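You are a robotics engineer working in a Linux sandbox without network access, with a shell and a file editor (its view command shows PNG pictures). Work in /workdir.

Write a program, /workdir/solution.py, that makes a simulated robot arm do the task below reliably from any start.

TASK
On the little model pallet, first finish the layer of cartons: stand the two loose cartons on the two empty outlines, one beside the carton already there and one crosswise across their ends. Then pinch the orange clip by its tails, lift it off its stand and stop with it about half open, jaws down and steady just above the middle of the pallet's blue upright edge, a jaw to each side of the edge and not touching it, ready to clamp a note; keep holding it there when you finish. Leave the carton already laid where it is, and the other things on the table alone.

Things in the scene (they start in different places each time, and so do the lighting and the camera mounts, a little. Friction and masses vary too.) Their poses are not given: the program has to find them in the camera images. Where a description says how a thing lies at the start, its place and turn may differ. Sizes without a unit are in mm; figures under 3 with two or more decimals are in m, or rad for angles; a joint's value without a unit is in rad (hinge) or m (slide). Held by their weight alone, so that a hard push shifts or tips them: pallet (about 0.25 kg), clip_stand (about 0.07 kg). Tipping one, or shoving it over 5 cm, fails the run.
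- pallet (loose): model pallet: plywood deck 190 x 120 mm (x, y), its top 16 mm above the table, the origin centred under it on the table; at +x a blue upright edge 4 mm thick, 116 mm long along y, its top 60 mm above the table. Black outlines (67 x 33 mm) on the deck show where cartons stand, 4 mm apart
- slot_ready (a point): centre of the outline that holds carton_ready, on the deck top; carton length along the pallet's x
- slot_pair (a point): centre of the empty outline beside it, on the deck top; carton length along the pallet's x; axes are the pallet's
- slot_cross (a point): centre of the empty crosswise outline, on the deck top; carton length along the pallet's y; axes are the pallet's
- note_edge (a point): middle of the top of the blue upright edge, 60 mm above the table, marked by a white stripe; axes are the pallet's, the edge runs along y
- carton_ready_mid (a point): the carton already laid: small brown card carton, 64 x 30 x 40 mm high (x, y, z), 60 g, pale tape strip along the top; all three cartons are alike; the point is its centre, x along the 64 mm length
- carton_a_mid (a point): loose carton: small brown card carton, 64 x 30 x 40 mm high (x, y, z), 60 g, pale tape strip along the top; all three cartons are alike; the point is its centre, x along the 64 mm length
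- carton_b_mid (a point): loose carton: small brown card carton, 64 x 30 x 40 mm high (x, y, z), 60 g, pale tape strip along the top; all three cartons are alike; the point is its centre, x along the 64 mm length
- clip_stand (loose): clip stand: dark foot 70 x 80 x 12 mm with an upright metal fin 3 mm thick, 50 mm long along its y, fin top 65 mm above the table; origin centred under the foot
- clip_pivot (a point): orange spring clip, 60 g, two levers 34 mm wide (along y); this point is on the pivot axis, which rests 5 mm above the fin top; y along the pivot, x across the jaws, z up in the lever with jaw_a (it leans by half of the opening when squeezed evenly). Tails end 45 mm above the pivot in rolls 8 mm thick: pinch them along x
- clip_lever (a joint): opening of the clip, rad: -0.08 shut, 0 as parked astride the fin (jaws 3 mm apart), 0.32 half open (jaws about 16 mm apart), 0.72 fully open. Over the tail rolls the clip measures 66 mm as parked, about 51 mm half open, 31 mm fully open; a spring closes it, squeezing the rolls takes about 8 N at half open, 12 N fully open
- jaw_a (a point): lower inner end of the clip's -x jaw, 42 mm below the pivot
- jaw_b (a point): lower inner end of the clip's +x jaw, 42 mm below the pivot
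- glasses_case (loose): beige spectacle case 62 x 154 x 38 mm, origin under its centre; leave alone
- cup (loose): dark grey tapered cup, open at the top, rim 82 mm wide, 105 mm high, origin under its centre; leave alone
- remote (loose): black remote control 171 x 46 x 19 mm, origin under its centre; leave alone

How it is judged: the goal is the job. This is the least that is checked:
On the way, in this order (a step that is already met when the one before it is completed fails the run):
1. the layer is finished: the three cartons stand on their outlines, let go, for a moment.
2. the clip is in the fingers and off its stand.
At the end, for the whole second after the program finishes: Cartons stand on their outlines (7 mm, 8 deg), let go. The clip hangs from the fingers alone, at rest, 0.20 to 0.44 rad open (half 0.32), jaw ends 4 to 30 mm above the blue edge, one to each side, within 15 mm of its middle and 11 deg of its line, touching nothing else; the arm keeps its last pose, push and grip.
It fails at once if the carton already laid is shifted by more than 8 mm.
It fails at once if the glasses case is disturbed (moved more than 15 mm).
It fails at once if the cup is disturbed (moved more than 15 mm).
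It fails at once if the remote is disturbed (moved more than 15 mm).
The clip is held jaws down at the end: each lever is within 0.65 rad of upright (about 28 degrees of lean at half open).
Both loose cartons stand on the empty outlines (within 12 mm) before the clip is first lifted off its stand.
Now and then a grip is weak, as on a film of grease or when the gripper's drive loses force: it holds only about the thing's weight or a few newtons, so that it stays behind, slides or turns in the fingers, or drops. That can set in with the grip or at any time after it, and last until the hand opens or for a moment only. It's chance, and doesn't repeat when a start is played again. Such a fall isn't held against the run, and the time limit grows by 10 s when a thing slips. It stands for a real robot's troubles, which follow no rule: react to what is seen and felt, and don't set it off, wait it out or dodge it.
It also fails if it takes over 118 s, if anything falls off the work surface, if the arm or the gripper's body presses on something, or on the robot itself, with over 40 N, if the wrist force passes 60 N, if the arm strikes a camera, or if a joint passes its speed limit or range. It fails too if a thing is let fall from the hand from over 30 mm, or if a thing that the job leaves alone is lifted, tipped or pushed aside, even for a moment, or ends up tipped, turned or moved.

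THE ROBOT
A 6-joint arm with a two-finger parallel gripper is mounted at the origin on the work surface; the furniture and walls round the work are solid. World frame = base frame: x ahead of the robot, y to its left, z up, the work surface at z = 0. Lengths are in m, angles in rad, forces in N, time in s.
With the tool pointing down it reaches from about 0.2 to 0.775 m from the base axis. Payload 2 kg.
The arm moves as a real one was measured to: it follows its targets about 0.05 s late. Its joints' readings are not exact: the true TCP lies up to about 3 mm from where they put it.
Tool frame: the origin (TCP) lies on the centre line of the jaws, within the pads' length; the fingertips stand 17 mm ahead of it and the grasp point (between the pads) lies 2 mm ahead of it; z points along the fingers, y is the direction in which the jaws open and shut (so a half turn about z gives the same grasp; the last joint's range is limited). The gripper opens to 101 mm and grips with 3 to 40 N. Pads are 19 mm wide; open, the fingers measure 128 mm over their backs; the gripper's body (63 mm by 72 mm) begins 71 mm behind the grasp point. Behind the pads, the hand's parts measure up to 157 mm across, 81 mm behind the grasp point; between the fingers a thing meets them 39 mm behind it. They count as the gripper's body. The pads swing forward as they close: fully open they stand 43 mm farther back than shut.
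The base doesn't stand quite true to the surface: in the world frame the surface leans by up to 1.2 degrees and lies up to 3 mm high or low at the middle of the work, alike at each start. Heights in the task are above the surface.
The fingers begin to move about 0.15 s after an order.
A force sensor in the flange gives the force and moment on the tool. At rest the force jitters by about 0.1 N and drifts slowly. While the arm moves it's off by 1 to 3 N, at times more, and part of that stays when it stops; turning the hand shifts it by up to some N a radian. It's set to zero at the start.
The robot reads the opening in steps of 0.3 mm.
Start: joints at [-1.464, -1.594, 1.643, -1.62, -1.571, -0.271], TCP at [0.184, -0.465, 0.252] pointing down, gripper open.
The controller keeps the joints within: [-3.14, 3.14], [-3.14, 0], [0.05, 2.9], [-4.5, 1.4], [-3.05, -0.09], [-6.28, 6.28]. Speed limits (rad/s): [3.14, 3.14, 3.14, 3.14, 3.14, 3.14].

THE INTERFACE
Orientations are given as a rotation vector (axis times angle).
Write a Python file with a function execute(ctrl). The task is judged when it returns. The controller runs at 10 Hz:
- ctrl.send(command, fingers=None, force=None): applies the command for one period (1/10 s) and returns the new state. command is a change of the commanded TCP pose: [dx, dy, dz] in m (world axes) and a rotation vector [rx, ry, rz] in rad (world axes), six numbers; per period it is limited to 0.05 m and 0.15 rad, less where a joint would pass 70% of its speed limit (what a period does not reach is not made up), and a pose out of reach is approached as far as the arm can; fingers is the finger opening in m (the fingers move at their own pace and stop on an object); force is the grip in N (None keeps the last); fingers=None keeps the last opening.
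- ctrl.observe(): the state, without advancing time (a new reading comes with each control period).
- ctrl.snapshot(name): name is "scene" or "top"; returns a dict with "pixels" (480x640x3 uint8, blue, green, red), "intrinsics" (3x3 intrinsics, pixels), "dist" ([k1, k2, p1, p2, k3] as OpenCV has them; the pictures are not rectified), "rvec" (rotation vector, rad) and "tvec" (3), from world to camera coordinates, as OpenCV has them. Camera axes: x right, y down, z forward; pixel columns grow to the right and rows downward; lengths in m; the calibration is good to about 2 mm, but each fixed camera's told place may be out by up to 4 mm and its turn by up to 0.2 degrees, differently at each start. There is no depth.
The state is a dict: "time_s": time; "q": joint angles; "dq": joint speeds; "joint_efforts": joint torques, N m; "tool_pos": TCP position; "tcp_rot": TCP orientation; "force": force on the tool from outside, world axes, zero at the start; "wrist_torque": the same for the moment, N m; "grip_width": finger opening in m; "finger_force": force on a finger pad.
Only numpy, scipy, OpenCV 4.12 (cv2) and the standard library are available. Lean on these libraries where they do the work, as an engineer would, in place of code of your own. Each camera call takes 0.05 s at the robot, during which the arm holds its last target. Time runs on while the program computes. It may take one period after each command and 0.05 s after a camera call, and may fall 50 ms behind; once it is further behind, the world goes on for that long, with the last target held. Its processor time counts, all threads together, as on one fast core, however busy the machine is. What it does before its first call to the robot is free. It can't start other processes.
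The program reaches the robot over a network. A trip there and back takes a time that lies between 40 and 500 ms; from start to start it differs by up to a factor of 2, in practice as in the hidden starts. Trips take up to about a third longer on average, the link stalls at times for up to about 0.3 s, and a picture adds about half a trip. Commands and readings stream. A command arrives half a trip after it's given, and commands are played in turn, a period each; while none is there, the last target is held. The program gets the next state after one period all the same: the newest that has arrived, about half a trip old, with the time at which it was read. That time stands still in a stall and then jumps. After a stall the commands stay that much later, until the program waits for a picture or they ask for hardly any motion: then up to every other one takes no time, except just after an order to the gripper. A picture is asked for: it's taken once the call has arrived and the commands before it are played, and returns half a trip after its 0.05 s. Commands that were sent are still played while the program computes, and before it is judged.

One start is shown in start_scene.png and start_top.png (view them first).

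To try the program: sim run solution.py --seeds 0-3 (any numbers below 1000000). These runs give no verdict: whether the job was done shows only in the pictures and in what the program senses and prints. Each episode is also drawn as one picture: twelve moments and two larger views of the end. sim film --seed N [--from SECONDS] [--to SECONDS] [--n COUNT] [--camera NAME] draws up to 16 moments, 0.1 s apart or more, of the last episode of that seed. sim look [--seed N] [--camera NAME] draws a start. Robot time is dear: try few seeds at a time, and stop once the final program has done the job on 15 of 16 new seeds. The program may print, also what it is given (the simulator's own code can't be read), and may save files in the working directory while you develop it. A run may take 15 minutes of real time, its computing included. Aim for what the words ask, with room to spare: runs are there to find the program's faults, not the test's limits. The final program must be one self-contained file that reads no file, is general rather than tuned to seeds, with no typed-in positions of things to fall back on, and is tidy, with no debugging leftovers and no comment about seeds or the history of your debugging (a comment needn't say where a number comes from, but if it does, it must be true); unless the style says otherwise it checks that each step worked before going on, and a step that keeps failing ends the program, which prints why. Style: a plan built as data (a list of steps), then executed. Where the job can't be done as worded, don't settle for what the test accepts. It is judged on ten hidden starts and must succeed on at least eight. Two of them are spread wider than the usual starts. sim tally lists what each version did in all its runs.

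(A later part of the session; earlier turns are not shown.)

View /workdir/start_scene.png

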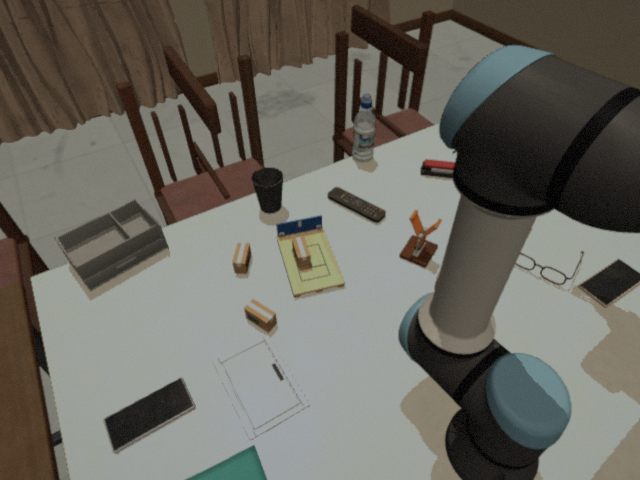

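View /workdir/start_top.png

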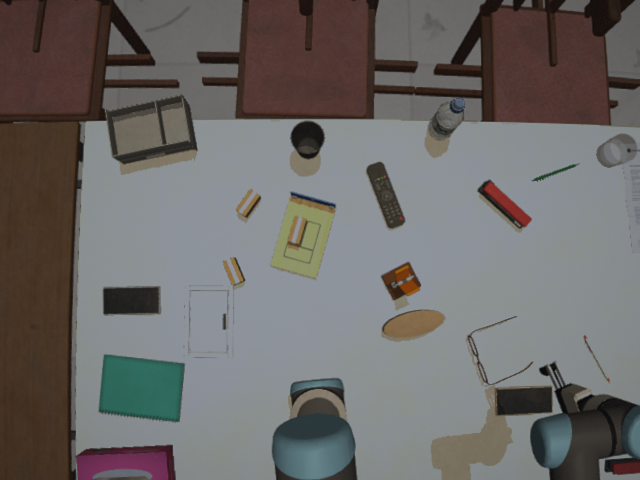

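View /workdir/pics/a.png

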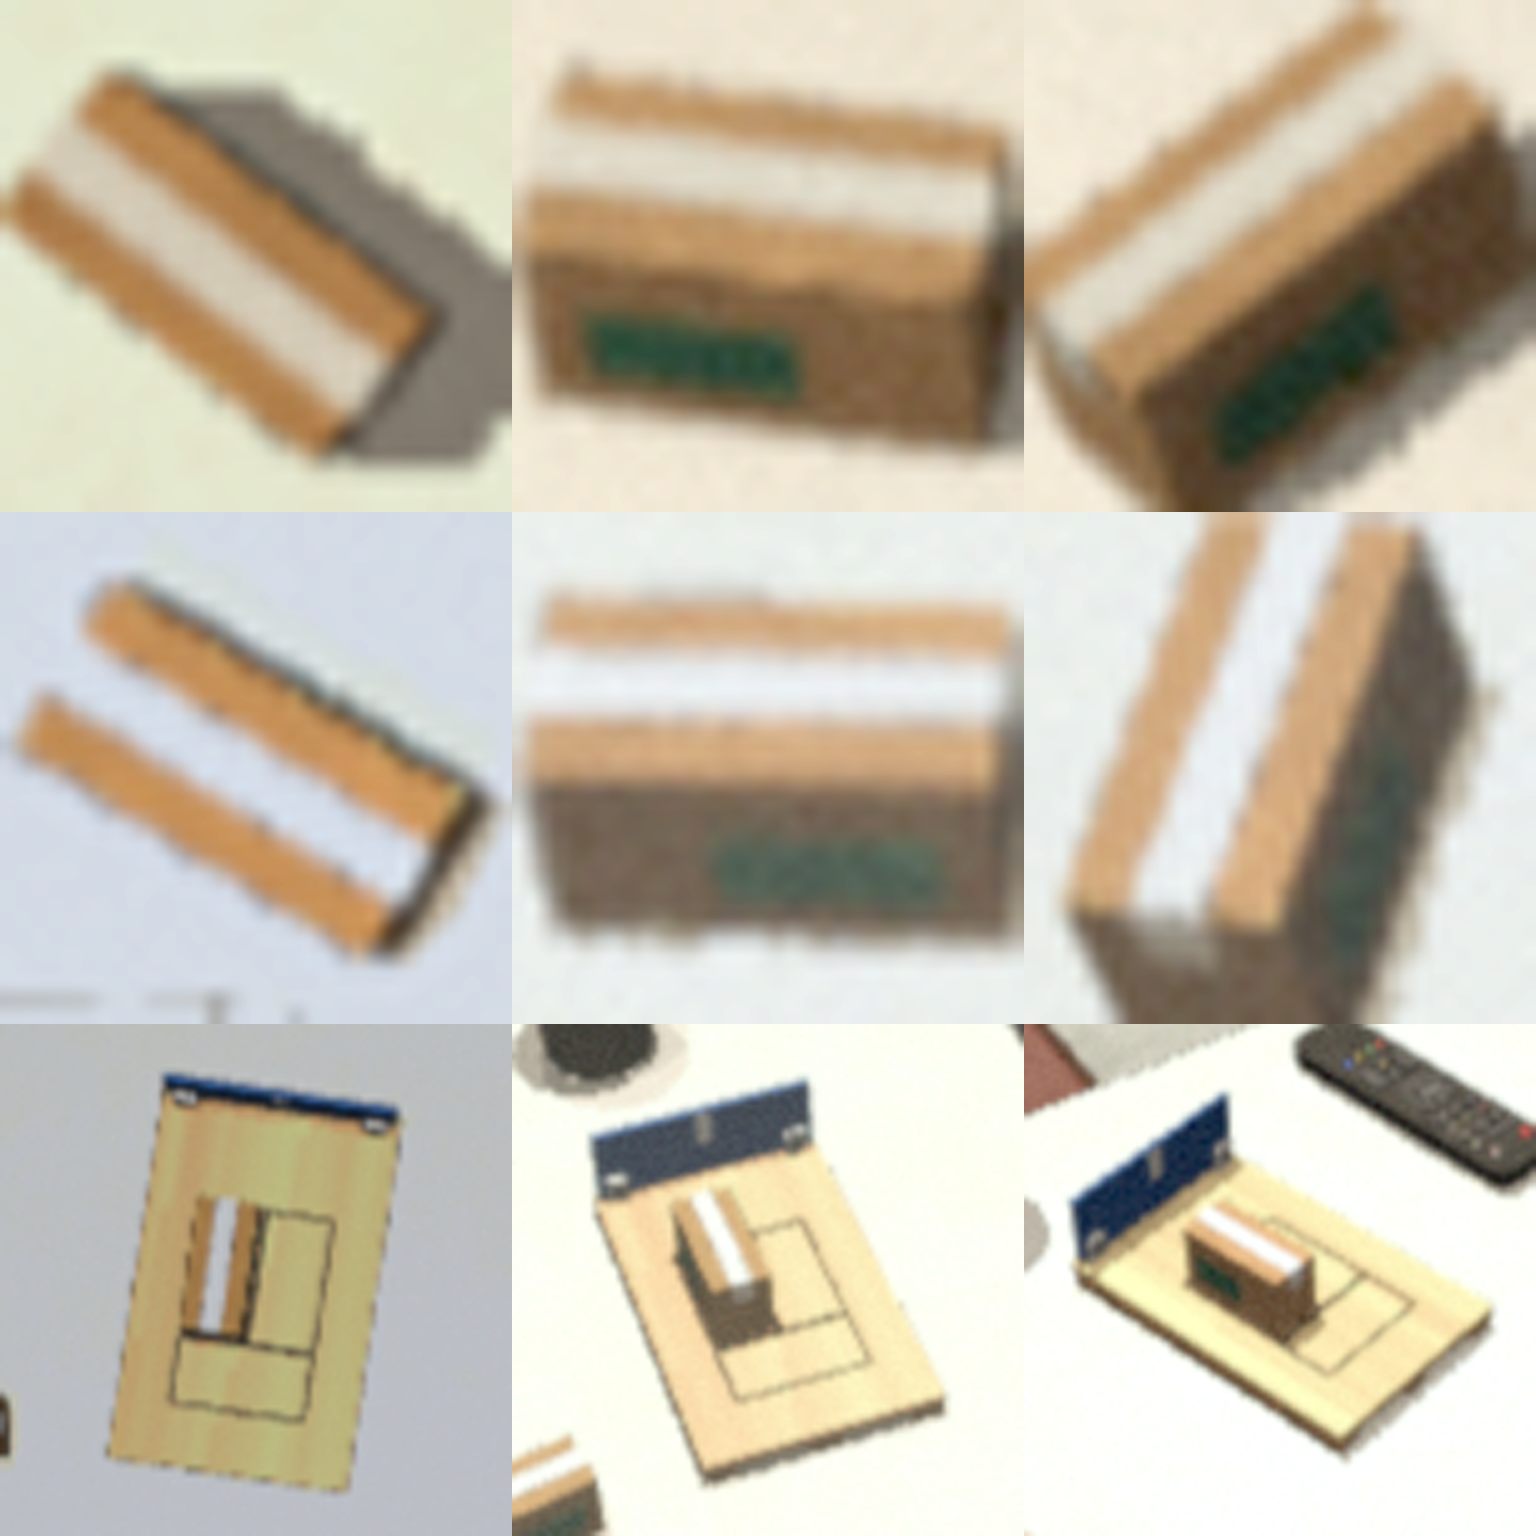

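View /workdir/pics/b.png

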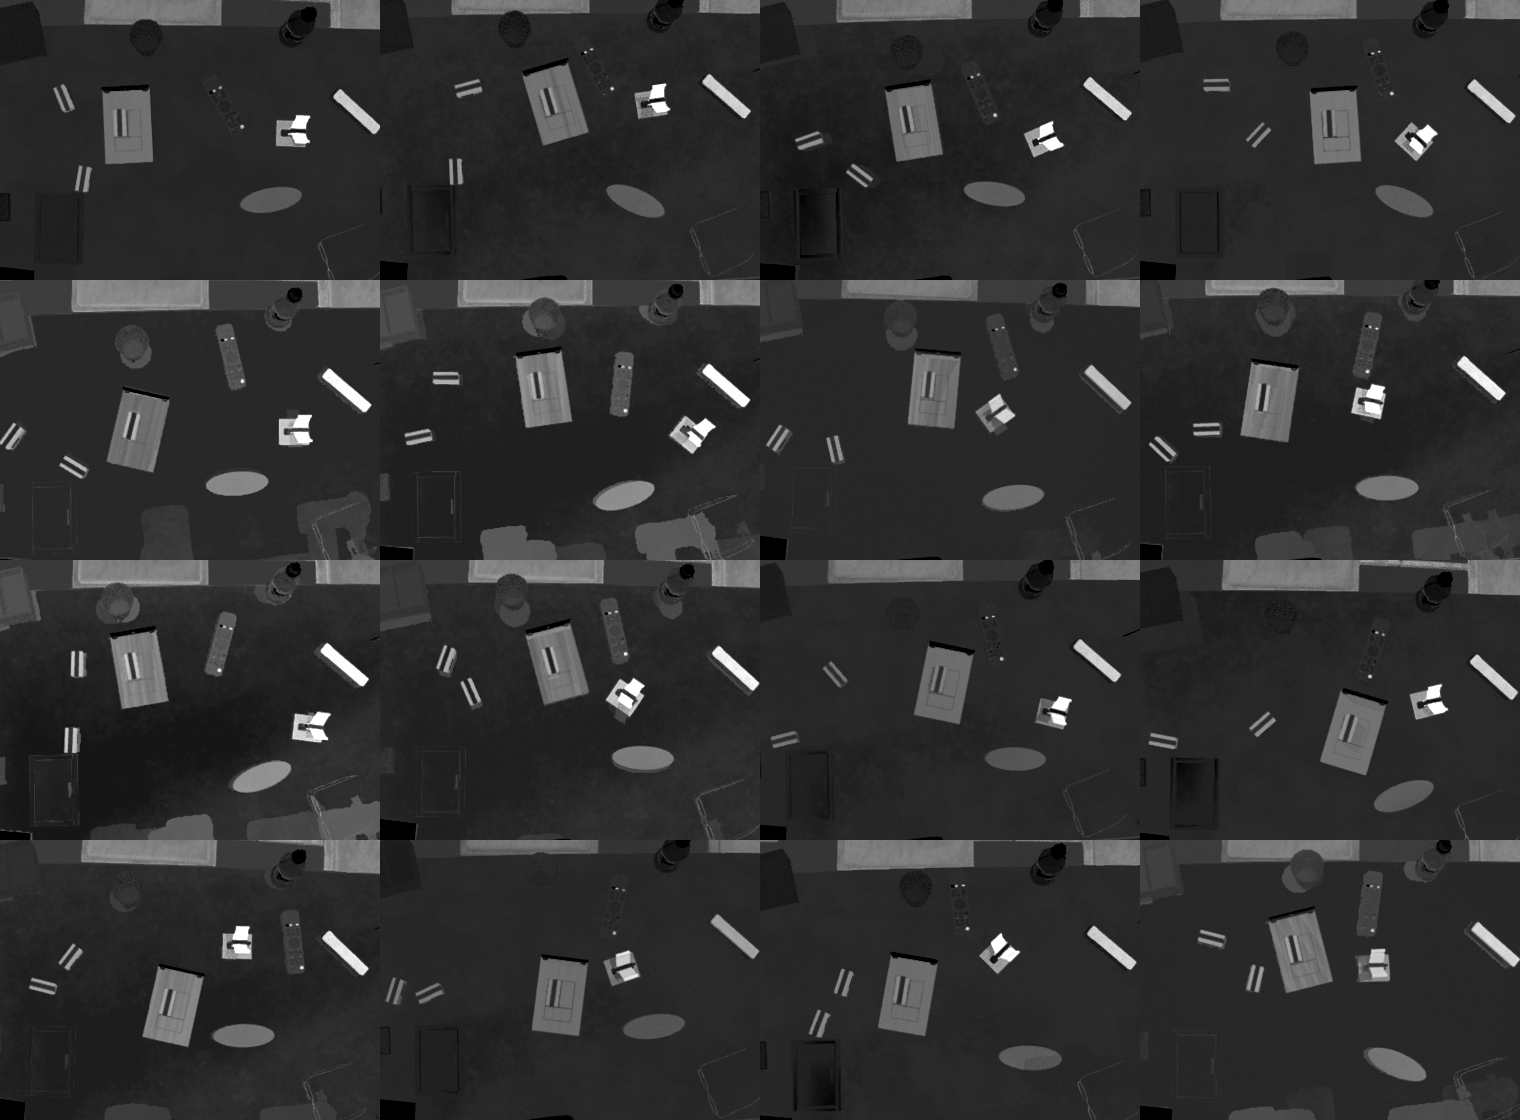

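```bash
cd /workdir; cat > dev/vis.py <<'E'
import cv2, numpy as np
from scipy.optimize import least_squares
from scipy.spatial.transform import Rotation
from scipy.special import expit
cv2.setNumThreads(1)

def pose(x=0.0,y=0.0,z=0.0,yaw=0.0,pitch=0.0,roll=0.0):
    T=np.eye(4); T[:3,:3]=Rotation.from_euler('ZYX',[yaw,pitch,roll]).as_matrix(); T[:3,3]=x,y,z
    return T
def apply(T,p): return np.asarray(p)@T[:3,:3].T+T[:3,3]
SURFACE=np.eye(4)

class View:
    def __init__(s,shot):
        s.K,s.dist=shot['intrinsics'],shot['dist']
        T=np.eye(4);T[:3,:3]=cv2.Rodrigues(shot['rvec'])[0];T[:3,3]=shot['tvec']
        s.T=T@SURFACE
        s.eye=np.linalg.inv(s.T)[:3,3]
        px=shot['pixels'].astype(np.float32)
        s.image=px/np.median(px[140:400,120:440].reshape(-1,3),axis=0)
        s.warmth=(s.image[...,2]-s.image[...,0])/(s.image.mean(axis=2)+0.1)
    def project(s,p):
        p=np.asarray(p,float)
        uv=cv2.projectPoints(apply(s.T,p.reshape(-1,3)),np.zeros(3),np.zeros(3),s.K,s.dist)[0]
        return uv.reshape(p.shape[:-1]+(2,))
    def plan_view(s,channel,z):
        g=np.stack(np.meshgrid(GX,GY,[z],indexing='ij'),-1)[:,:,0]
        c=g[::10,::10]
        uv=s.project(c).astype(np.float32)
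        ii,jj=np.meshgrid(np.arange(len(GX),dtype=np.float32)/10,np.arange(len(GY),dtype=np.float32)/10,indexing='ij')
        uv=cv2.remap(uv,jj,ii,cv2.INTER_LINEAR)
        return cv2.remap(channel,uv,None,cv2.INTER_LINEAR)
CELL=0.0025
GX=0.15+CELL*np.arange(261);GY=-0.5+CELL*np.arange(421)

def search(plan,patches,turn,step,count=1,apart=0.03):
    """patches: (x0,x1,y0,y1,value)"""
    reach=max(np.hypot(max(abs(p[0]),abs(p[1])),max(abs(p[2]),abs(p[3]))) for p in patches)
    n=int(np.ceil(reach/CELL))
    a=(np.arange(3*(2*n+1))-(3*n+1))*CELL/3
    X,Y=np.meshgrid(a,a,indexing='ij')
    best=np.full(plan.shape,-9.,np.float32);yaws=np.zeros(plan.shape)
    sq=plan*plan
    for yaw in np.arange(0,turn,step):
        u,v=X*np.cos(yaw)+Y*np.sin(yaw),Y*np.cos(yaw)-X*np.sin(yaw)
        t=np.zeros(X.shape+(2,),np.float32)
        for x0,x1,y0,y1,val in patches: t[(u>x0)&(u<x1)&(v>y0)&(v<y1)]=val,1
        t,m=cv2.split(cv2.resize(t,(2*n+1,2*n+1),interpolation=cv2.INTER_AREA))
        t=t-m*t.sum()/m.sum(); m=m/m.sum()
        t=t/np.sqrt((t*t).sum()*(m>0).sum())
        mean=cv2.filter2D(plan,-1,m); var=cv2.filter2D(sq,-1,m)-mean**2
        sc=cv2.filter2D(plan,-1,t)/np.sqrt(np.maximum(var,0)+0.05**2)
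        better=sc>best; best[better]=sc[better]; yaws[better]=yaw
    out=[]
    for _ in range(count):
        i,j=np.unravel_index(best.argmax(),best.shape)
        out.append((np.array([GX[i],GY[j],yaws[i,j]]),float(best[i,j])))
        cv2.circle(best,(int(j),int(i)),int(apart/CELL),-9,-1)
    return out

FACES=np.array([[4,6,7,5],[0,1,3,2],[2,3,7,6],[0,4,5,1],[1,5,7,3],[0,2,6,4]])
CORNERS=np.array([[x,y,z] for x in(-.5,.5) for y in(-.5,.5) for z in(-.5,.5)])
def box(T,size,centre=(0,0,0)):
    return apply(T,CORNERS*size+centre)[FACES]
def decal(T,size,centre):
    return box(T,(*size,0),centre)[4:5]

def carton_model(T,tape=0.011):
    b=box(T,(.064,.030,.040))
    t=box(T,(.064,tape,.008),(0,0,.016))[[0,1,4]]
    return [b,t]
def pallet_model(T,x0=0.007,xe=0.093,side=1,pitch=.034,ready=True):
    parts=[box(T,(.19,.12,.016),(0,0,.008))]
    w=.0012
    xf=x0+.0335;xm=x0-.034;xb=xm-.0335
    lines=[decal(T,(w,.067),(x,0,.016)) for x in (xf,xm,xb)]+[decal(T,(xf-xb,w),((xf+xb)/2,y,.016)) for y in(-.0335,.0335)]
    parts.append(np.concatenate(lines))
    parts.append(box(T,(.004,.116,.044),(xe,0,.038)))
    if ready: parts+=carton_model(T@pose(x0,side*pitch/2,.036))
    return parts

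def lever(T,s,a,k):
    L=T@pose(pitch=-s*a/2)
    jaw=box(L,(.003,.034,.042),(s*.003,0,-.021))
    top=np.array([s*k[0],0,k[1]]);root=np.array([s*k[2],0,0])
    d=top-root
    tail=box(L@pose(*(top+root)/2,pitch=np.arctan2(d[0],d[2])),(.003,.034,np.linalg.norm(d)))
    roll=box(L@pose(*top,pitch=0),(.007,.034,.007))
    return [jaw,tail,roll]
def clip_model(T,eye,a=0.0,k=(.029,.045,.003)):
    near=1 if (eye-T[:3,3])@T[:3,0]>0 else -1
    far,nr=lever(T,-near,a,k),lever(T,near,a,k)
    return far+[nr[0],box(T,(.008,.034,.008))]+nr[1:]
def stand_model(T):
    return [box(T,(.07,.08,.012),(0,0,.006)),box(T,(.012,.052,.004),(0,0,.014)),box(T,(.003,.05,.053),(0,0,.0385))]

SOFT=0.38
def visible(view,parts):
    out=[]
    for f in parts:
        n=np.cross(f[:,1]-f[:,0],f[:,2]-f[:,1])
        out.append(np.einsum('ij,ij->i',n,view.eye-f[:,0])>0)
    return out
def coverage(view,parts,px,vis):
    faces=np.concatenate([f[v] for f,v in zip(parts,vis)])
    uv=view.project(faces)
    e=np.roll(uv,-1,1)-uv
    n=np.stack([e[...,1],-e[...,0]],-1)/(np.linalg.norm(e,axis=-1,keepdims=True)+1e-9)
    off=np.einsum('fek,fek->fe',n,uv)
    d=(n.reshape(-1,2).astype(np.float32)@px.T-off.reshape(-1,1).astype(np.float32)).reshape(len(uv),4,-1)
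    s=0.5+0.5*np.tanh(d/(2*SOFT))
    c=np.maximum(s[:,0]+s[:,2]-1,0)*np.maximum(s[:,1]+s[:,3]-1,0)
    free=np.ones(len(px),np.float32);hi=len(c)
    for v in vis[::-1]:
        lo=hi-v.sum()
        tot=c[lo:hi].sum(0)
        c[lo:hi]*=free/np.maximum(tot,1)
        free=free*(1-np.minimum(tot,1));hi=lo
    return c,free

def fit(view,model,p0,scale,rounds=3,hide=None,debug=None):
    p=np.array(p0,float);scale=np.array(scale,float)
    for r in range(rounds):
        parts=model(p);vis=visible(view,parts)
        sil=np.zeros(view.image.shape[:2],np.uint8)
        for q in view.project(np.concatenate(parts)): cv2.fillConvexPoly(sil,np.round(q*16).astype(np.int32),1,shift=4)
        x,y,w,h=cv2.boundingRect(sil);x0,y0=max(x-10,0),max(y-10,0)
        sl=np.s_[y0:y+h+10,x0:x+w+10]
        dist=cv2.distanceTransform(1-sil[sl],cv2.DIST_L2,3);img=view.image[sl]
        outside=(dist>1.2).astype(np.float32)
        bg=(cv2.GaussianBlur(img*outside[...,None],(0,0),1.0,sigmaY=1.0)+1e-4)/(cv2.GaussianBlur(outside,(0,0),1.0)[...,None]+1e-4)
        use=dist<2.5
        ii,jj=np.nonzero(use);px=np.stack([jj+x0,ii+y0],1).astype(np.float32)
        I,B=img[use],bg[use]
        W=np.ones(len(px),np.float32)
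        def res(dp):
            c,free=coverage(view,model(p+dp*scale),px,vis)
            t=I-free[:,None]*B
            cw=c*W
            col=np.linalg.solve(cw@c.T+0.05*np.eye(len(c)),cw@t+0.05*0.5)
            return t-c.T@col
        for _ in range(2):
            W=1/(1+(res(0*p)**2).sum(1)/0.2**2).astype(np.float32)
        sw=np.sqrt(W)[:,None]
        sol=least_squares(lambda d:np.r_[(res(d-1)*sw).ravel(),0.05*(d-1)],np.ones(len(p)),diff_step=0.05,max_nfev=5,xtol=1e-2,ftol=1e-3)
        rr=res(sol.x-1)
        p=p+(sol.x-1)*scale
    if debug is not None:
        syn=img.copy();syn[use]=I-rr
        debug.append((img,syn))
    return p,float(np.sqrt((rr**2).mean()))

CARTON_T=[(-.038,.038,-.021,.021,0),(-.032,.032,-.015,.015,1),(-.032,.032,-.0055,.0055,0)]
PALLET_T=[(-.105,.11,-.07,.07,0),(-.095,.095,-.06,.06,1),(.092,.102,-.058,.058,-1)]
CLIP_T=[(-.042,.042,-.026,.026,0.2),(-.033,.033,-.017,.017,1),(-.004,.004,-.017,.017,0)]
def show(dbg,name,f=5,per=6,S=250):
    t=[np.vstack([cv2.resize(np.clip(i*200,0,255).astype(np.uint8),(S,S),interpolation=cv2.INTER_CUBIC) for i in d]) for d in dbg]
    while len(t)%per: t.append(t[0]*0)
    cv2.imwrite(name,np.vstack([np.hstack(t[i:i+per]) for i in range(0,len(t),per)]))
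E
cat > dev/t1.py <<'E'
import os;os.environ['OPENBLAS_NUM_THREADS']='1'
import pickle,time,sys
sys.path.insert(0,'dev')
from vis import *
np.set_printoptions(precision=1,suppress=True,linewidth=200)
dbg=[];R=[]
for s in range(16):
    g=pickle.load(open(f'data/g{s}.pkl','rb'))
    t0=time.time()
    top,sc=View(g['top'][0]),View(g['scene'][0])
    P=search(top.plan_view(top.warmth,.016),PALLET_T,2*np.pi,np.pi/24,2,.1)
    C=search(top.plan_view(top.warmth,.04),CARTON_T,np.pi,np.pi/18,5)
    K=search(top.plan_view(top.warmth,.095),CLIP_T,np.pi,np.pi/18,2,.06)
    t1=time.time()
    print(s,'P',[round(p[1],2) for p in P],'C',[round(p[1],2) for p in C],'K',[round(p[1],2) for p in K],round(t1-t0,2))
    m=lambda p:pallet_model(pose(p[0],p[1],0,p[2]),p[3],p[4])
    a,e=fit(top,m,[*P[0][0],.007,.093],[.001,.001,.01,.001,.001],4,debug=dbg)
    b,e2=fit(sc,m,a,[.001,.001,.01,.001,.001],4,debug=dbg)
    print('   ',a*[1e3,1e3,57.3,1e3,1e3],round(e,3),b*[1e3,1e3,57.3,1e3,1e3],round(e2,3),round(time.time()-t1,2))
    R.append((a,b,C,K))
pickle.dump(R,open('data/r1.pkl','wb'))
show(dbg[:12],'pics/a.png')
E
python3 dev/t1.py
```

View /workdir/pics/a.png

```text
0 P [0.85, 0.62] C [0.85, 0.82, 0.66, 0.47, 0.46] K [0.75, 0.63] 2.16
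    [583.8 119.5   3.2   3.3  89.2] 0.085 [584.1 120.3   3.3  -6.9  79.5] 0.05 0.4
1 P [0.89, 0.62] C [0.88, 0.8, 0.58, 0.47, 0.46] K [0.79, 0.62] 1.98
    [607.5 -22.4  15.5   3.9  88.8] 0.063 [609.5 -23.7  15.4   3.5  88.8] 0.06 0.41
2 P [0.89, 0.62] C [0.89, 0.84, 0.68, 0.47, 0.46] K [0.81, 0.63] 1.76
    [578.   39.8   7.7   4.6  89.1] 0.1 [579.5  46.8   8.1  -4.6  78.7] 0.07 0.53
3 P [0.85, 0.62] C [0.88, 0.82, 0.51, 0.5, 0.46] K [0.72, 0.62] 2.15
    [562.  -64.2   2.9   4.4  91.2] 0.044 [564.8 -60.3   2.9   3.2  91.2] 0.057 0.49
4 P [0.85, 0.63] C [0.86, 0.77, 0.66, 0.48, 0.48] K [0.8, 0.62] 1.81
    [529.1  69.1 345.4   4.1  89.5] 0.046 [530.9  70.4 346.    3.7  90.6] 0.041 0.35
5 P [0.9, 0.61] C [0.89, 0.84, 0.61, 0.5, 0.47] K [0.7, 0.62] 2.19
    [619.7  11.1   7.5   3.4  89.7] 0.057 [623.6  13.1   7.5   3.   89.8] 0.063 0.36
6 P [0.81, 0.62] C [0.85, 0.8, 0.65, 0.6, 0.56] K [0.87, 0.61] 1.93
    [606.3 -18.8 356.    4.3  89.5] 0.054 [608.8 -16.5 355.9   4.7  90.3] 0.047 0.32
7 P [0.87, 0.62] C [0.9, 0.81, 0.64, 0.46, 0.46] K [0.77, 0.63] 2.08
    [571.2  75.5 350.9   3.7  90.3] 0.054 [574.7  75.9 350.8  -7.8  78.8] 0.046 0.42
8 P [0.89, 0.6] C [0.85, 0.83, 0.7, 0.49, 0.46] K [0.74, 0.63] 2.23
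    [623.1  65.9   8.4   3.1  90.2] 0.063 [628.   67.    8.2   3.3  90.9] 0.049 0.42
9 P [0.88, 0.63] C [0.8, 0.78, 0.6, 0.5, 0.46] K [0.71, 0.63] 2.24
    [633.2  -2.2  15.7   5.   90.2] 0.071 [625.8   0.4  15.8   4.3  90.5] 0.07 0.49
10 P [0.87, 0.61] C [0.87, 0.85, 0.54, 0.49, 0.45] K [0.75, 0.62] 1.9
    [571.2 -60.  347.    3.3  89.7] 0.054 [571.1 -59.6 346.7   3.2  91.2] 0.046 0.33
11 P [0.88, 0.64] C [0.87, 0.85, 0.61, 0.49, 0.47] K [0.81, 0.63] 1.91
    [ 469.6 -105.1  344.     7.5   91.9] 0.098 [ 470.7 -103.8  344.2    6.9   92.2] 0.095 0.33
12 P [0.82, 0.62] C [0.86, 0.77, 0.62, 0.48, 0.46] K [0.75, 0.62] 2.16
    [471.4 -17.6 348.9   4.1  90.7] 0.048 [470.9 -21.  349.    3.   90.1] 0.047 0.4
13 P [0.87, 0.61] C [0.84, 0.78, 0.56, 0.46, 0.45] K [0.83, 0.6] 2.15
    [479.2 -17.5 351.9   5.   90.3] 0.052 [476.2 -17.2 351.8   3.4  91.1] 0.06 0.44
14 P [0.82, 0.63] C [0.85, 0.83, 0.64, 0.47, 0.46] K [0.83, 0.61] 2.05
    [513.3  59.1 348.9   3.8  90.8] 0.068 [515.6  59.4 348.7   2.5  89.3] 0.047 0.34
15 P [0.85, 0.59] C [0.87, 0.8, 0.66, 0.59, 0.52] K [0.76, 0.6] 1.65
    [606.9  31.3  13.9   3.2  89.7] 0.052 [604.2  28.5  13.6   2.2  89.6] 0.063 0.39
```

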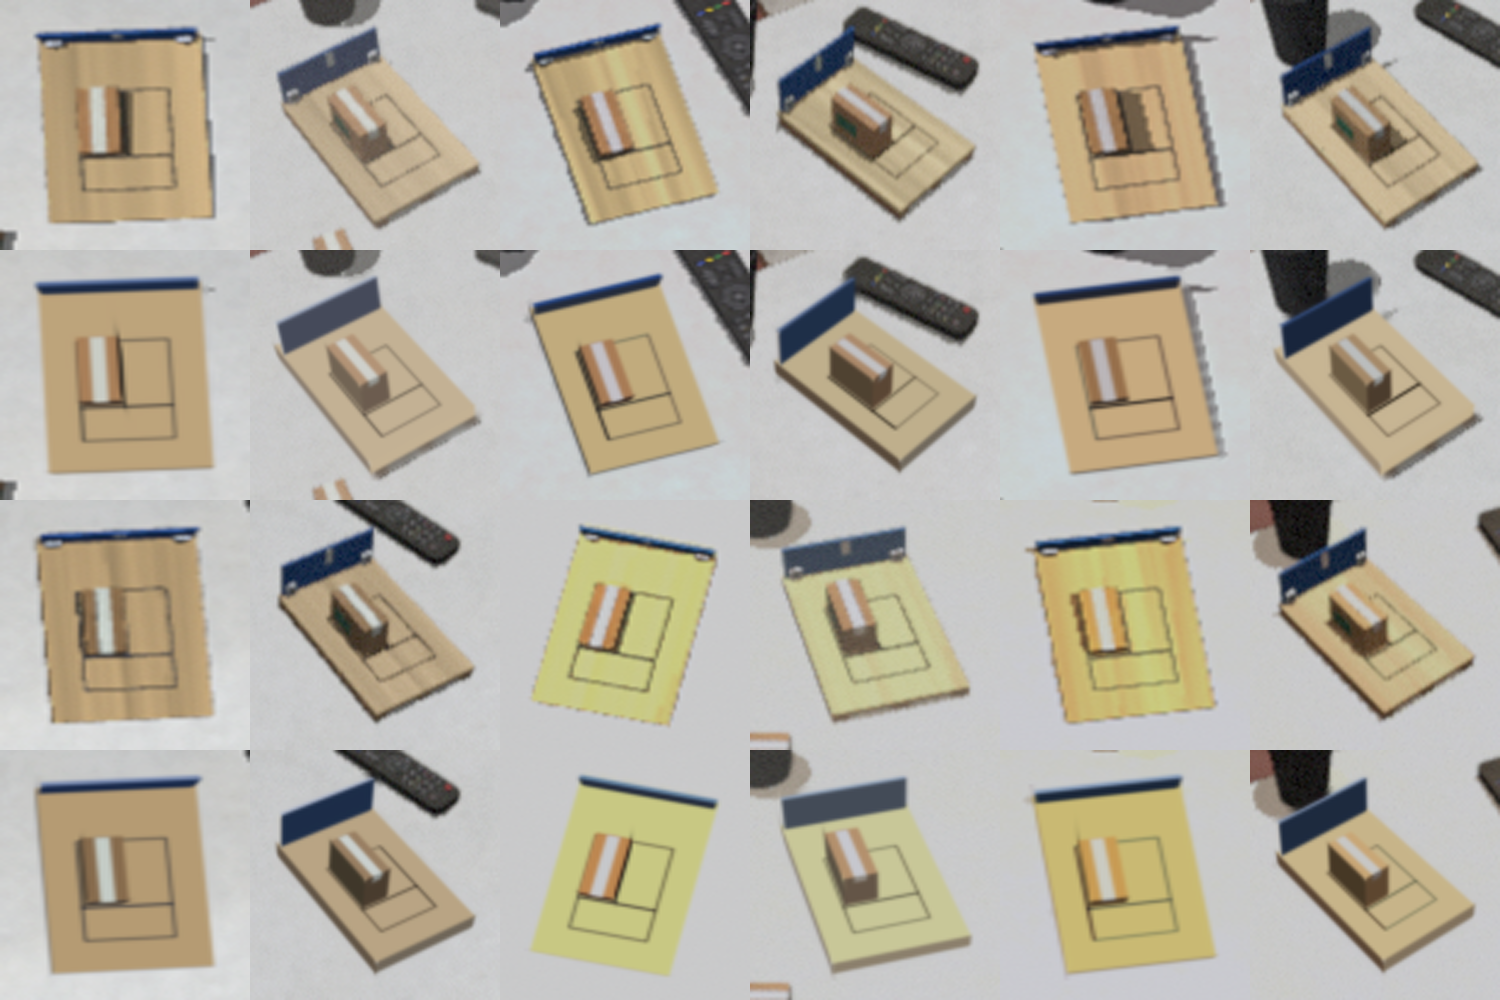

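```bash
cd /workdir; cat > dev/exp1.py <<'E'
import numpy as np, pickle
from scipy.spatial.transform import Rotation as Ro
def execute(ctrl):
    s=ctrl.observe(); P=s['tool_pos'].copy(); R=Ro.from_rotvec(s['tcp_rot']); log=[];pics=[]
    def send(d,**k):
        s=ctrl.send(d,**k); log.append((P.copy(),s)); return s
    def down(yaw): return Ro.from_euler('z',yaw)*Ro.from_euler('x',np.pi)
    def go(p,r=None,v=.3,**k):
        nonlocal P,R
        r=R if r is None else r
        d=np.array(p)-P; w=(r*R.inv()).as_rotvec()
        n=int(max(np.linalg.norm(d)/v,np.linalg.norm(w)/1.0,.3)*15)+1
        u=np.linspace(0,1,n+1);u=u*u*(3-2*u)
        for du in np.diff(u):
            P=P+d*du; send(np.r_[d*du,w*du],**k)
        R=r
    def wait(n,**k):
        for _ in range(n): s=send(np.zeros(6),**k)
        return s
    def touch(z0,w,step=.0004):
        nonlocal P
        go([P[0],P[1],z0],v=.1); s=wait(6); f0=s['force'][2]
        while s['force'][2]-f0<4 and P[2]>-.05:
            P=P+[0,0,-step]; s=send([0,0,-step,0,0,0])
        z=s['tool_pos'][2]; s2=wait(4)
        print('touch',np.round(P,4),'w',round(s['grip_width'],4),'z',round(z,4),'f',round(s['force'][2]-f0,1),'end',round(s2['tool_pos'][2],4),round(s2['force'][2]-f0,1),'t',s2['time_s'])
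        go([P[0],P[1],z+.015]); return z
    go([.40,-.2,.25],down(-np.pi/2)); go([.38,.05,.12]); s=wait(6)
    print(P,s['tool_pos'],s['q'],(Ro.from_rotvec(s['tcp_rot'])*R.inv()).as_rotvec())
    go(P,down(-np.pi/2-.64+np.pi/2))
    for w in (.1,.08,.064,.051,.03,0):
        s=wait(9,fingers=w,force=20); pics.append((s,ctrl.snapshot('scene')))
    pics.append((s,ctrl.snapshot('top')))
    z0=touch(.05,0,.0006)
    for w,dz in ((.03,.0),(.051,.004),(.064,.008),(.08,.016),(.1,.036)):
        wait(8,fingers=w); touch(z0-dz+.003,w)
    go([P[0],P[1],.13]); wait(1,fingers=0)
    for x,y in ((.55,.35),(.71,.2),(.48,-.33),(.47,-.1)):
        go([x,y,.16]); touch(z0+.011,0); go([x,y,.16])
    pickle.dump((log,pics),open('/workdir/data/exp1.pkl','wb'))
E
sim run dev/exp1.py --seeds 1
```

```text
seed 1: stopped at 22.74 s: the force at the wrist passed 60 N (22.74 s)
  peaks (forces smoothed over 0.04 s; joint_speed as a share of its limit): {'wrist_N': 60.13, 'joint_speed': 0.31}
  printed:
    [0.38 0.05 0.12] [0.37999329 0.05001511 0.11999171] [-0.226296 -1.827684  2.186244 -1.929336 -1.5708    1.344456] [9.81616662e-07 2.06326793e-05 4.43268322e-05]
seed 1 drawn, picture: /workdir/pics/film_17_1.png
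1 run
```

View /workdir/pics/film_17_1.png

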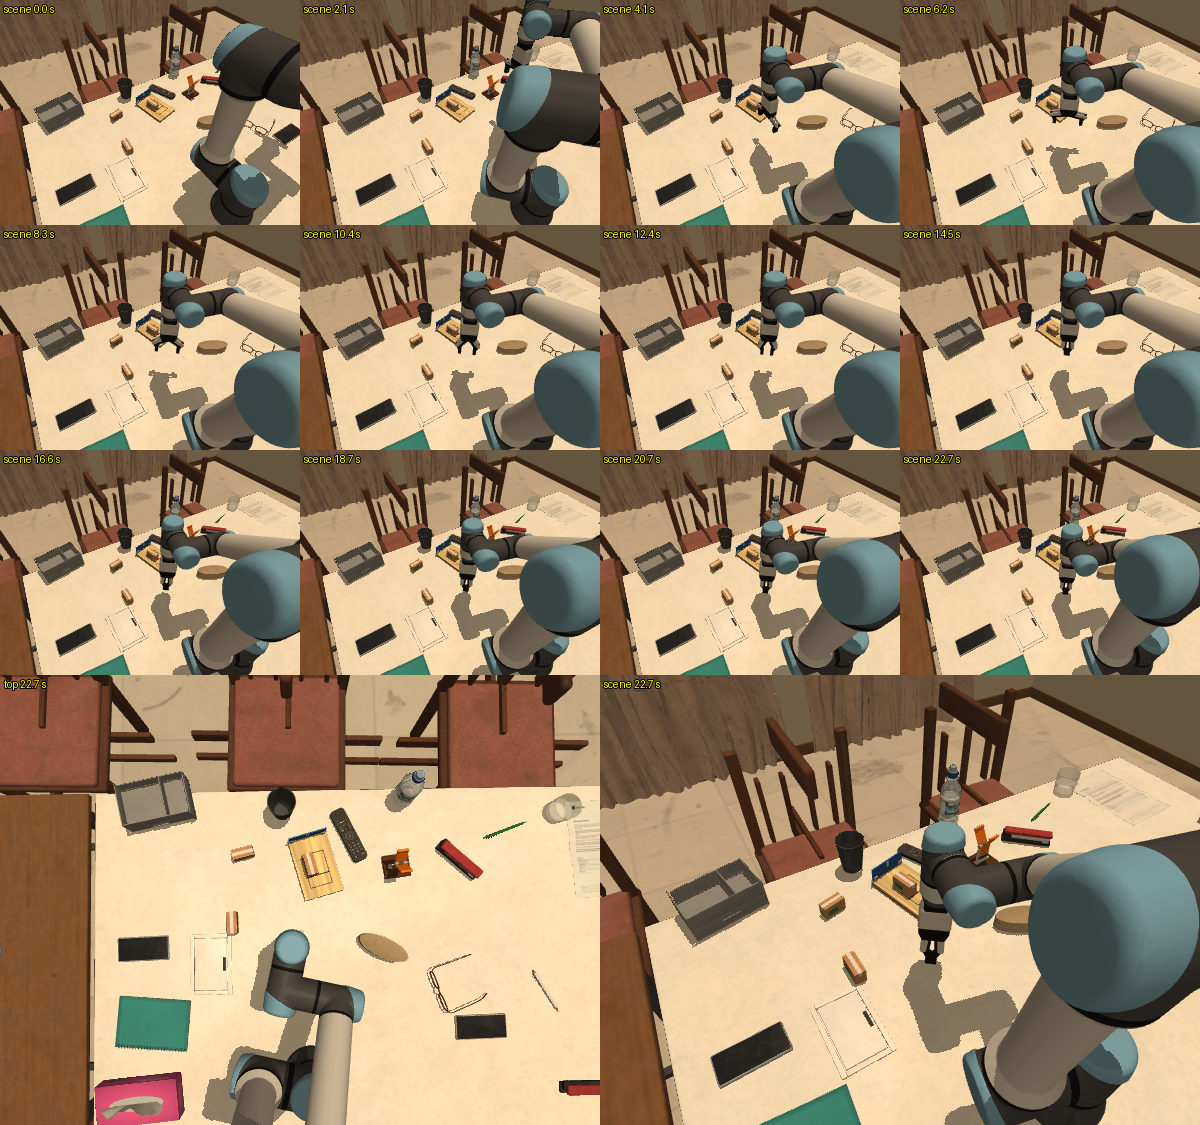

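```bash
cd /workdir; python3 - <<'E'
t=open('dev/exp1.py').read()
a=t.index("    def touch");b=t.index("    go([.40,-.2")
t=t[:a]+'''    def touch(z0,w,step=.00012):
        nonlocal P
        go([P[0],P[1],z0],v=.1); s=wait(5); f0=s['force'][2]; fs=[]
        while s['force'][2]-f0<3 and P[2]>-.05:
            P=P+[0,0,-step]; s=send([0,0,-step,0,0,0]); fs.append(s['force'][2]-f0)
        z=s['tool_pos'][2]; P=P+[0,0,.002]; s=send([0,0,.002,0,0,0]); fs.append(s['force'][2]-f0)
        for _ in range(3): fs.append(wait(1)['force'][2]-f0)
        print('touch',np.round(P,4),'w',round(s['grip_width'],4),'z',round(z,4),np.round(fs[-9:],1),'t',s['time_s'])
        go([P[0],P[1],z+.012]); pickle.dump((log,pics),open('/workdir/data/exp1.pkl','wb')); return z
'''+t[b:]
t=t.replace("z0=touch(.05,0,.0006)","z0=touch(.021,0)").replace("((.03,.0),(.051,.004),(.064,.008),(.08,.016),(.1,.036))","((.051,.008),(.066,.0135),(.08,.021))").replace("z0-dz+.003","z0-dz+.0035").replace("z0+.011","z0+.009").replace(",(.47,-.1))",")")
open('dev/exp1.py','w').write(t)
E
sim run dev/exp1.py --seeds 1
```

```text
seed 1: ran (81.55 s)
  peaks (forces smoothed over 0.04 s; joint_speed as a share of its limit): {'wrist_N': 22.63, 'joint_speed': 0.31}
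  printed:
    [0.38 0.05 0.12] [0.37999329 0.05001511 0.11999171] [-0.226296 -1.827684  2.186244 -1.929336 -1.5708    1.344456] [9.81616662e-07 2.06326793e-05 4.43268322e-05]
    touch [0.38   0.05   0.0147] w 0.0 z 0.0133 [ 0.2  0.1  0.1  2.1  5.4 10.1 14.8 19.1  9.4] t 23.2833
    touch [0.38   0.05   0.0069] w 0.051 z 0.0055 [-0.6 -0.3  0.9  2.1  7.6  9.3 15.  17.4  9.8] t 29.2583
    touch [0.38   0.05   0.0015] w 0.066 z 0.0 [ 0.5  0.2 -0.2  1.2  5.5  7.9 11.1 15.8 12.8] t 35.175
    touch [ 0.38    0.05   -0.0059] w 0.0801 z -0.0073 [ 0.2  0.1  0.3  2.4  6.3  6.7  9.9 16.4 18.1] t 40.9333
    touch [0.55   0.35   0.0129] w 0.0 z 0.0117 [-0.6  0.2  1.4  2.3  4.1  5.3  7.2  8.4  2.1] t 56.575
    touch [0.71   0.2    0.0165] w 0.0 z 0.0153 [0.4 0.6 1.6 2.5 3.7 4.5 5.5 7.4 7.5] t 68.375
    touch [ 0.48   -0.33    0.0208] w 0.0 z 0.0195 [-0.3 -0.3  1.4  2.4  4.2  6.7  8.4  9.9 10.7] t 78.3917
seed 1 drawn, picture: /workdir/pics/film_18_1.png
1 run
```

```bash
cd /workdir; cat > dev/v4.py <<'E'
import pickle,sys
sys.path.insert(0,'dev')
from vis import *
log,pics=pickle.load(open('data/exp1.pkl','rb'))
ims=[]
for s,sh in pics[:6]:
    v=View(sh);u=v.project(s['tool_pos']+[0,0,.02]);x,y=u.astype(int)
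    im=cv2.resize(sh['pixels'][y-42:y+42,x-42:x+42],None,fx=6,fy=6,interpolation=cv2.INTER_CUBIC)
    R=cv2.Rodrigues(s['tcp_rot'])[0];w=s['grip_width']
    ret=.055*(np.cos(.058)-np.sqrt(1-((w/2+.0032)/.055)**2))
    for a in(-1,1):
      for b in (-1,1):
        q=(v.project(s['tool_pos']+R@[b*.0095,a*w/2,.017-ret])-[x-42,y-42]+.5)*6
        cv2.circle(im,tuple(q.astype(int)),2,(0,0,255),-1)
    ims.append(np.clip(im*1.4,0,255).astype(np.uint8))
cv2.imwrite('pics/a.png',np.vstack([np.hstack(ims[:3]),np.hstack(ims[3:])]))
for P,s in log[60:135]: print(round(s['time_s'],2),round(s['grip_width'],4),round(s['finger_force'],1),end=' | ')
print()
for P,s in log[:60:2]: print(round(s['time_s'],2),np.round(P,4),np.round(s['tool_pos'],4),np.round(s['force'],1),np.abs(s['dq']).max().round(3))
E
python3 dev/v4.py
```

View /workdir/pics/a.png

```text
5.96 0.0998 0.0 | 6.07 0.0998 0.0 | 6.72 0.0998 0.0 | 6.81 0.0998 0.0 | 6.9 0.0998 0.0 | 7.02 0.0998 0.0 | 7.09 0.097 0.0 | 7.17 0.09 0.0 | 7.3 0.0801 0.0 | 7.4 0.0801 0.0 | 7.5 0.0801 0.0 | 8.13 0.0801 0.0 | 8.22 0.0801 0.0 | 8.32 0.0801 0.0 | 8.42 0.0801 0.0 | 8.5 0.0788 0.0 | 8.64 0.0641 0.0 | 8.74 0.0641 0.0 | 8.84 0.0641 0.0 | 8.87 0.0641 0.0 | 9.56 0.0641 0.0 | 9.66 0.0641 0.0 | 9.78 0.0641 0.0 | 9.88 0.0641 0.0 | 9.97 0.0568 0.0 | 10.08 0.051 0.0 | 10.19 0.051 0.0 | 10.28 0.051 0.0 | 10.38 0.051 0.0 | 11.06 0.051 0.0 | 11.16 0.051 0.0 | 11.26 0.051 0.0 | 11.36 0.051 0.0 | 11.45 0.0459 0.0 | 11.53 0.0354 0.0 | 11.65 0.03 0.0 | 11.76 0.03 0.0 | 11.86 0.03 0.0 | 12.48 0.03 0.0 | 12.57 0.03 0.0 | 12.68 0.03 0.0 | 12.78 0.03 0.0 | 12.86 0.0239 0.0 | 12.96 0.0112 0.0 | 13.03 0.0029 0.0 | 13.15 -0.0 0.0 | 13.26 -0.0 0.0 | 14.38 -0.0 0.0 | 14.5 -0.0 0.0 | 14.57 -0.0 0.0 | 14.7 -0.0 0.0 | 14.77 -0.0 0.0 | 14.89 -0.0 0.0 | 15.01 -0.0 0.0 | 15.09 -0.0 0.0 | 15.2 -0.0 0.0 | 15.29 -0.0 0.0 | 15.4 -0.0 0.0 | 15.51 -0.0 0.0 | 15.53 -0.0 0.0 | 15.67 -0.0 0.0 | 15.73 -0.0 0.0 | 15.82 -0.0 0.0 | 15.94 -0.0 0.0 | 16.02 -0.0 0.0 | 16.19 -0.0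 0.0 | 16.29 -0.0 0.0 | 16.39 -0.0 0.0 | 16.5 -0.0 0.0 | 16.6 -0.0 0.0 | 16.71 -0.0 0.0 | 16.77 -0.0 0.0 | 16.87 -0.0 0.0 | 16.95 -0.0 0.0 | 17.08 -0.0 0.0 | 
0.0 [ 0.1864 -0.4624  0.252 ] [ 0.1844 -0.4647  0.252 ] [0. 0. 0.] 0.004
0.17 [ 0.2004 -0.4451  0.2518] [ 0.1845 -0.4647  0.252 ] [-0.1  0.1  0.1] 0.007
0.37 [ 0.2251 -0.4148  0.2516] [ 0.1903 -0.4575  0.2518] [ 0.  -0.1 -0.3] 0.202
0.55 [ 0.2569 -0.3758  0.2513] [ 0.2058 -0.4385  0.2517] [0.1 0.9 0.9] 0.472
0.72 [ 0.2922 -0.3324  0.251 ] [ 0.225  -0.415   0.2516] [-0.5 -0.7 -1.3] 0.642
0.93 [ 0.3276 -0.289   0.2507] [ 0.2525 -0.3813  0.2513] [-1.7 -0.4 -0.6] 0.766
1.12 [ 0.3593 -0.2499  0.2504] [ 0.2862 -0.3401  0.2511] [-0.8 -0.5 -0.4] 0.887
1.35 [ 0.384  -0.2196  0.2501] [ 0.326  -0.2911  0.2507] [-0.9 -0.3  0.4] 0.897
1.54 [ 0.3981 -0.2024  0.25  ] [ 0.3567 -0.2533  0.2504] [-0.6  0.2  0.2] 0.794
1.77 [ 0.3997 -0.1968  0.2483] [ 0.3846 -0.219   0.2502] [-1.3  0.4  0.1] 0.506
1.95 [ 0.3979 -0.174   0.2365] [ 0.3975 -0.203   0.2501] [ 0.4  1.  -0.4] 0.213
2.17 [ 0.3948 -0.1352  0.2163] [ 0.3998 -0.1959  0.2478] [-0.6 -1.2  0.1] 0.162
2.34 [ 0.391  -0.0875  0.1915] [ 0.3982 -0.1766  0.2378] [-1.2 -0.9  0.8] 0.331
2.52 [ 0.387  -0.038   0.1658] [ 0.3955 -0.1425  0.2201] [-1.2  0.2  1.1] 0.435
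2.77 [0.3835 0.0061 0.1428] [ 0.391  -0.0857  0.1906] [-1.9 -0.6  1. ] 0.534
2.93 [0.381  0.0379 0.1263] [ 0.3877 -0.0444  0.1691] [-1.8 -0.6  1.2] 0.566
3.17 [0.38 0.05 0.12] [0.3835 0.0073 0.1422] [-1.5 -0.1  0. ] 0.487
3.32 [0.38 0.05 0.12] [0.3814 0.032  0.1293] [-1.3 -0.4 -0.3] 0.364
3.49 [0.38 0.05 0.12] [0.3801 0.048  0.1211] [-0.8 -0.5 -0.9] 0.103
3.77 [0.38 0.05 0.12] [0.38 0.05 0.12] [-1.  -0.3 -0.5] 0.004
3.97 [0.38 0.05 0.12] [0.38 0.05 0.12] [-0.5 -0.4 -0.1] 0.004
4.17 [0.38 0.05 0.12] [0.38 0.05 0.12] [-1.2 -0.3 -0.3] 0.09
4.36 [0.38 0.05 0.12] [0.38 0.05 0.12] [-0.5 -0.4  0.4] 0.486
4.53 [0.38 0.05 0.12] [0.38 0.05 0.12] [-0.2 -0.2  0.2] 0.745
4.76 [0.38 0.05 0.12] [0.38 0.05 0.12] [ 0.5 -0.7  0.3] 0.964
4.97 [0.38 0.05 0.12] [0.38 0.05 0.12] [ 0.3 -0.6  0.1] 0.947
5.17 [0.38 0.05 0.12] [0.38 0.05 0.12] [0.7 0.7 0.2] 0.771
5.34 [0.38 0.05 0.12] [0.38 0.05 0.12] [0.8 0.7 0.1] 0.531
5.57 [0.38 0.05 0.12] [0.38 0.05 0.12] [1.5 1.6 0.5] 0.043
5.76 [0.38 0.05 0.12] [0.38 0.05 0.12] [0.9 1.5 0. ] 0.003
```

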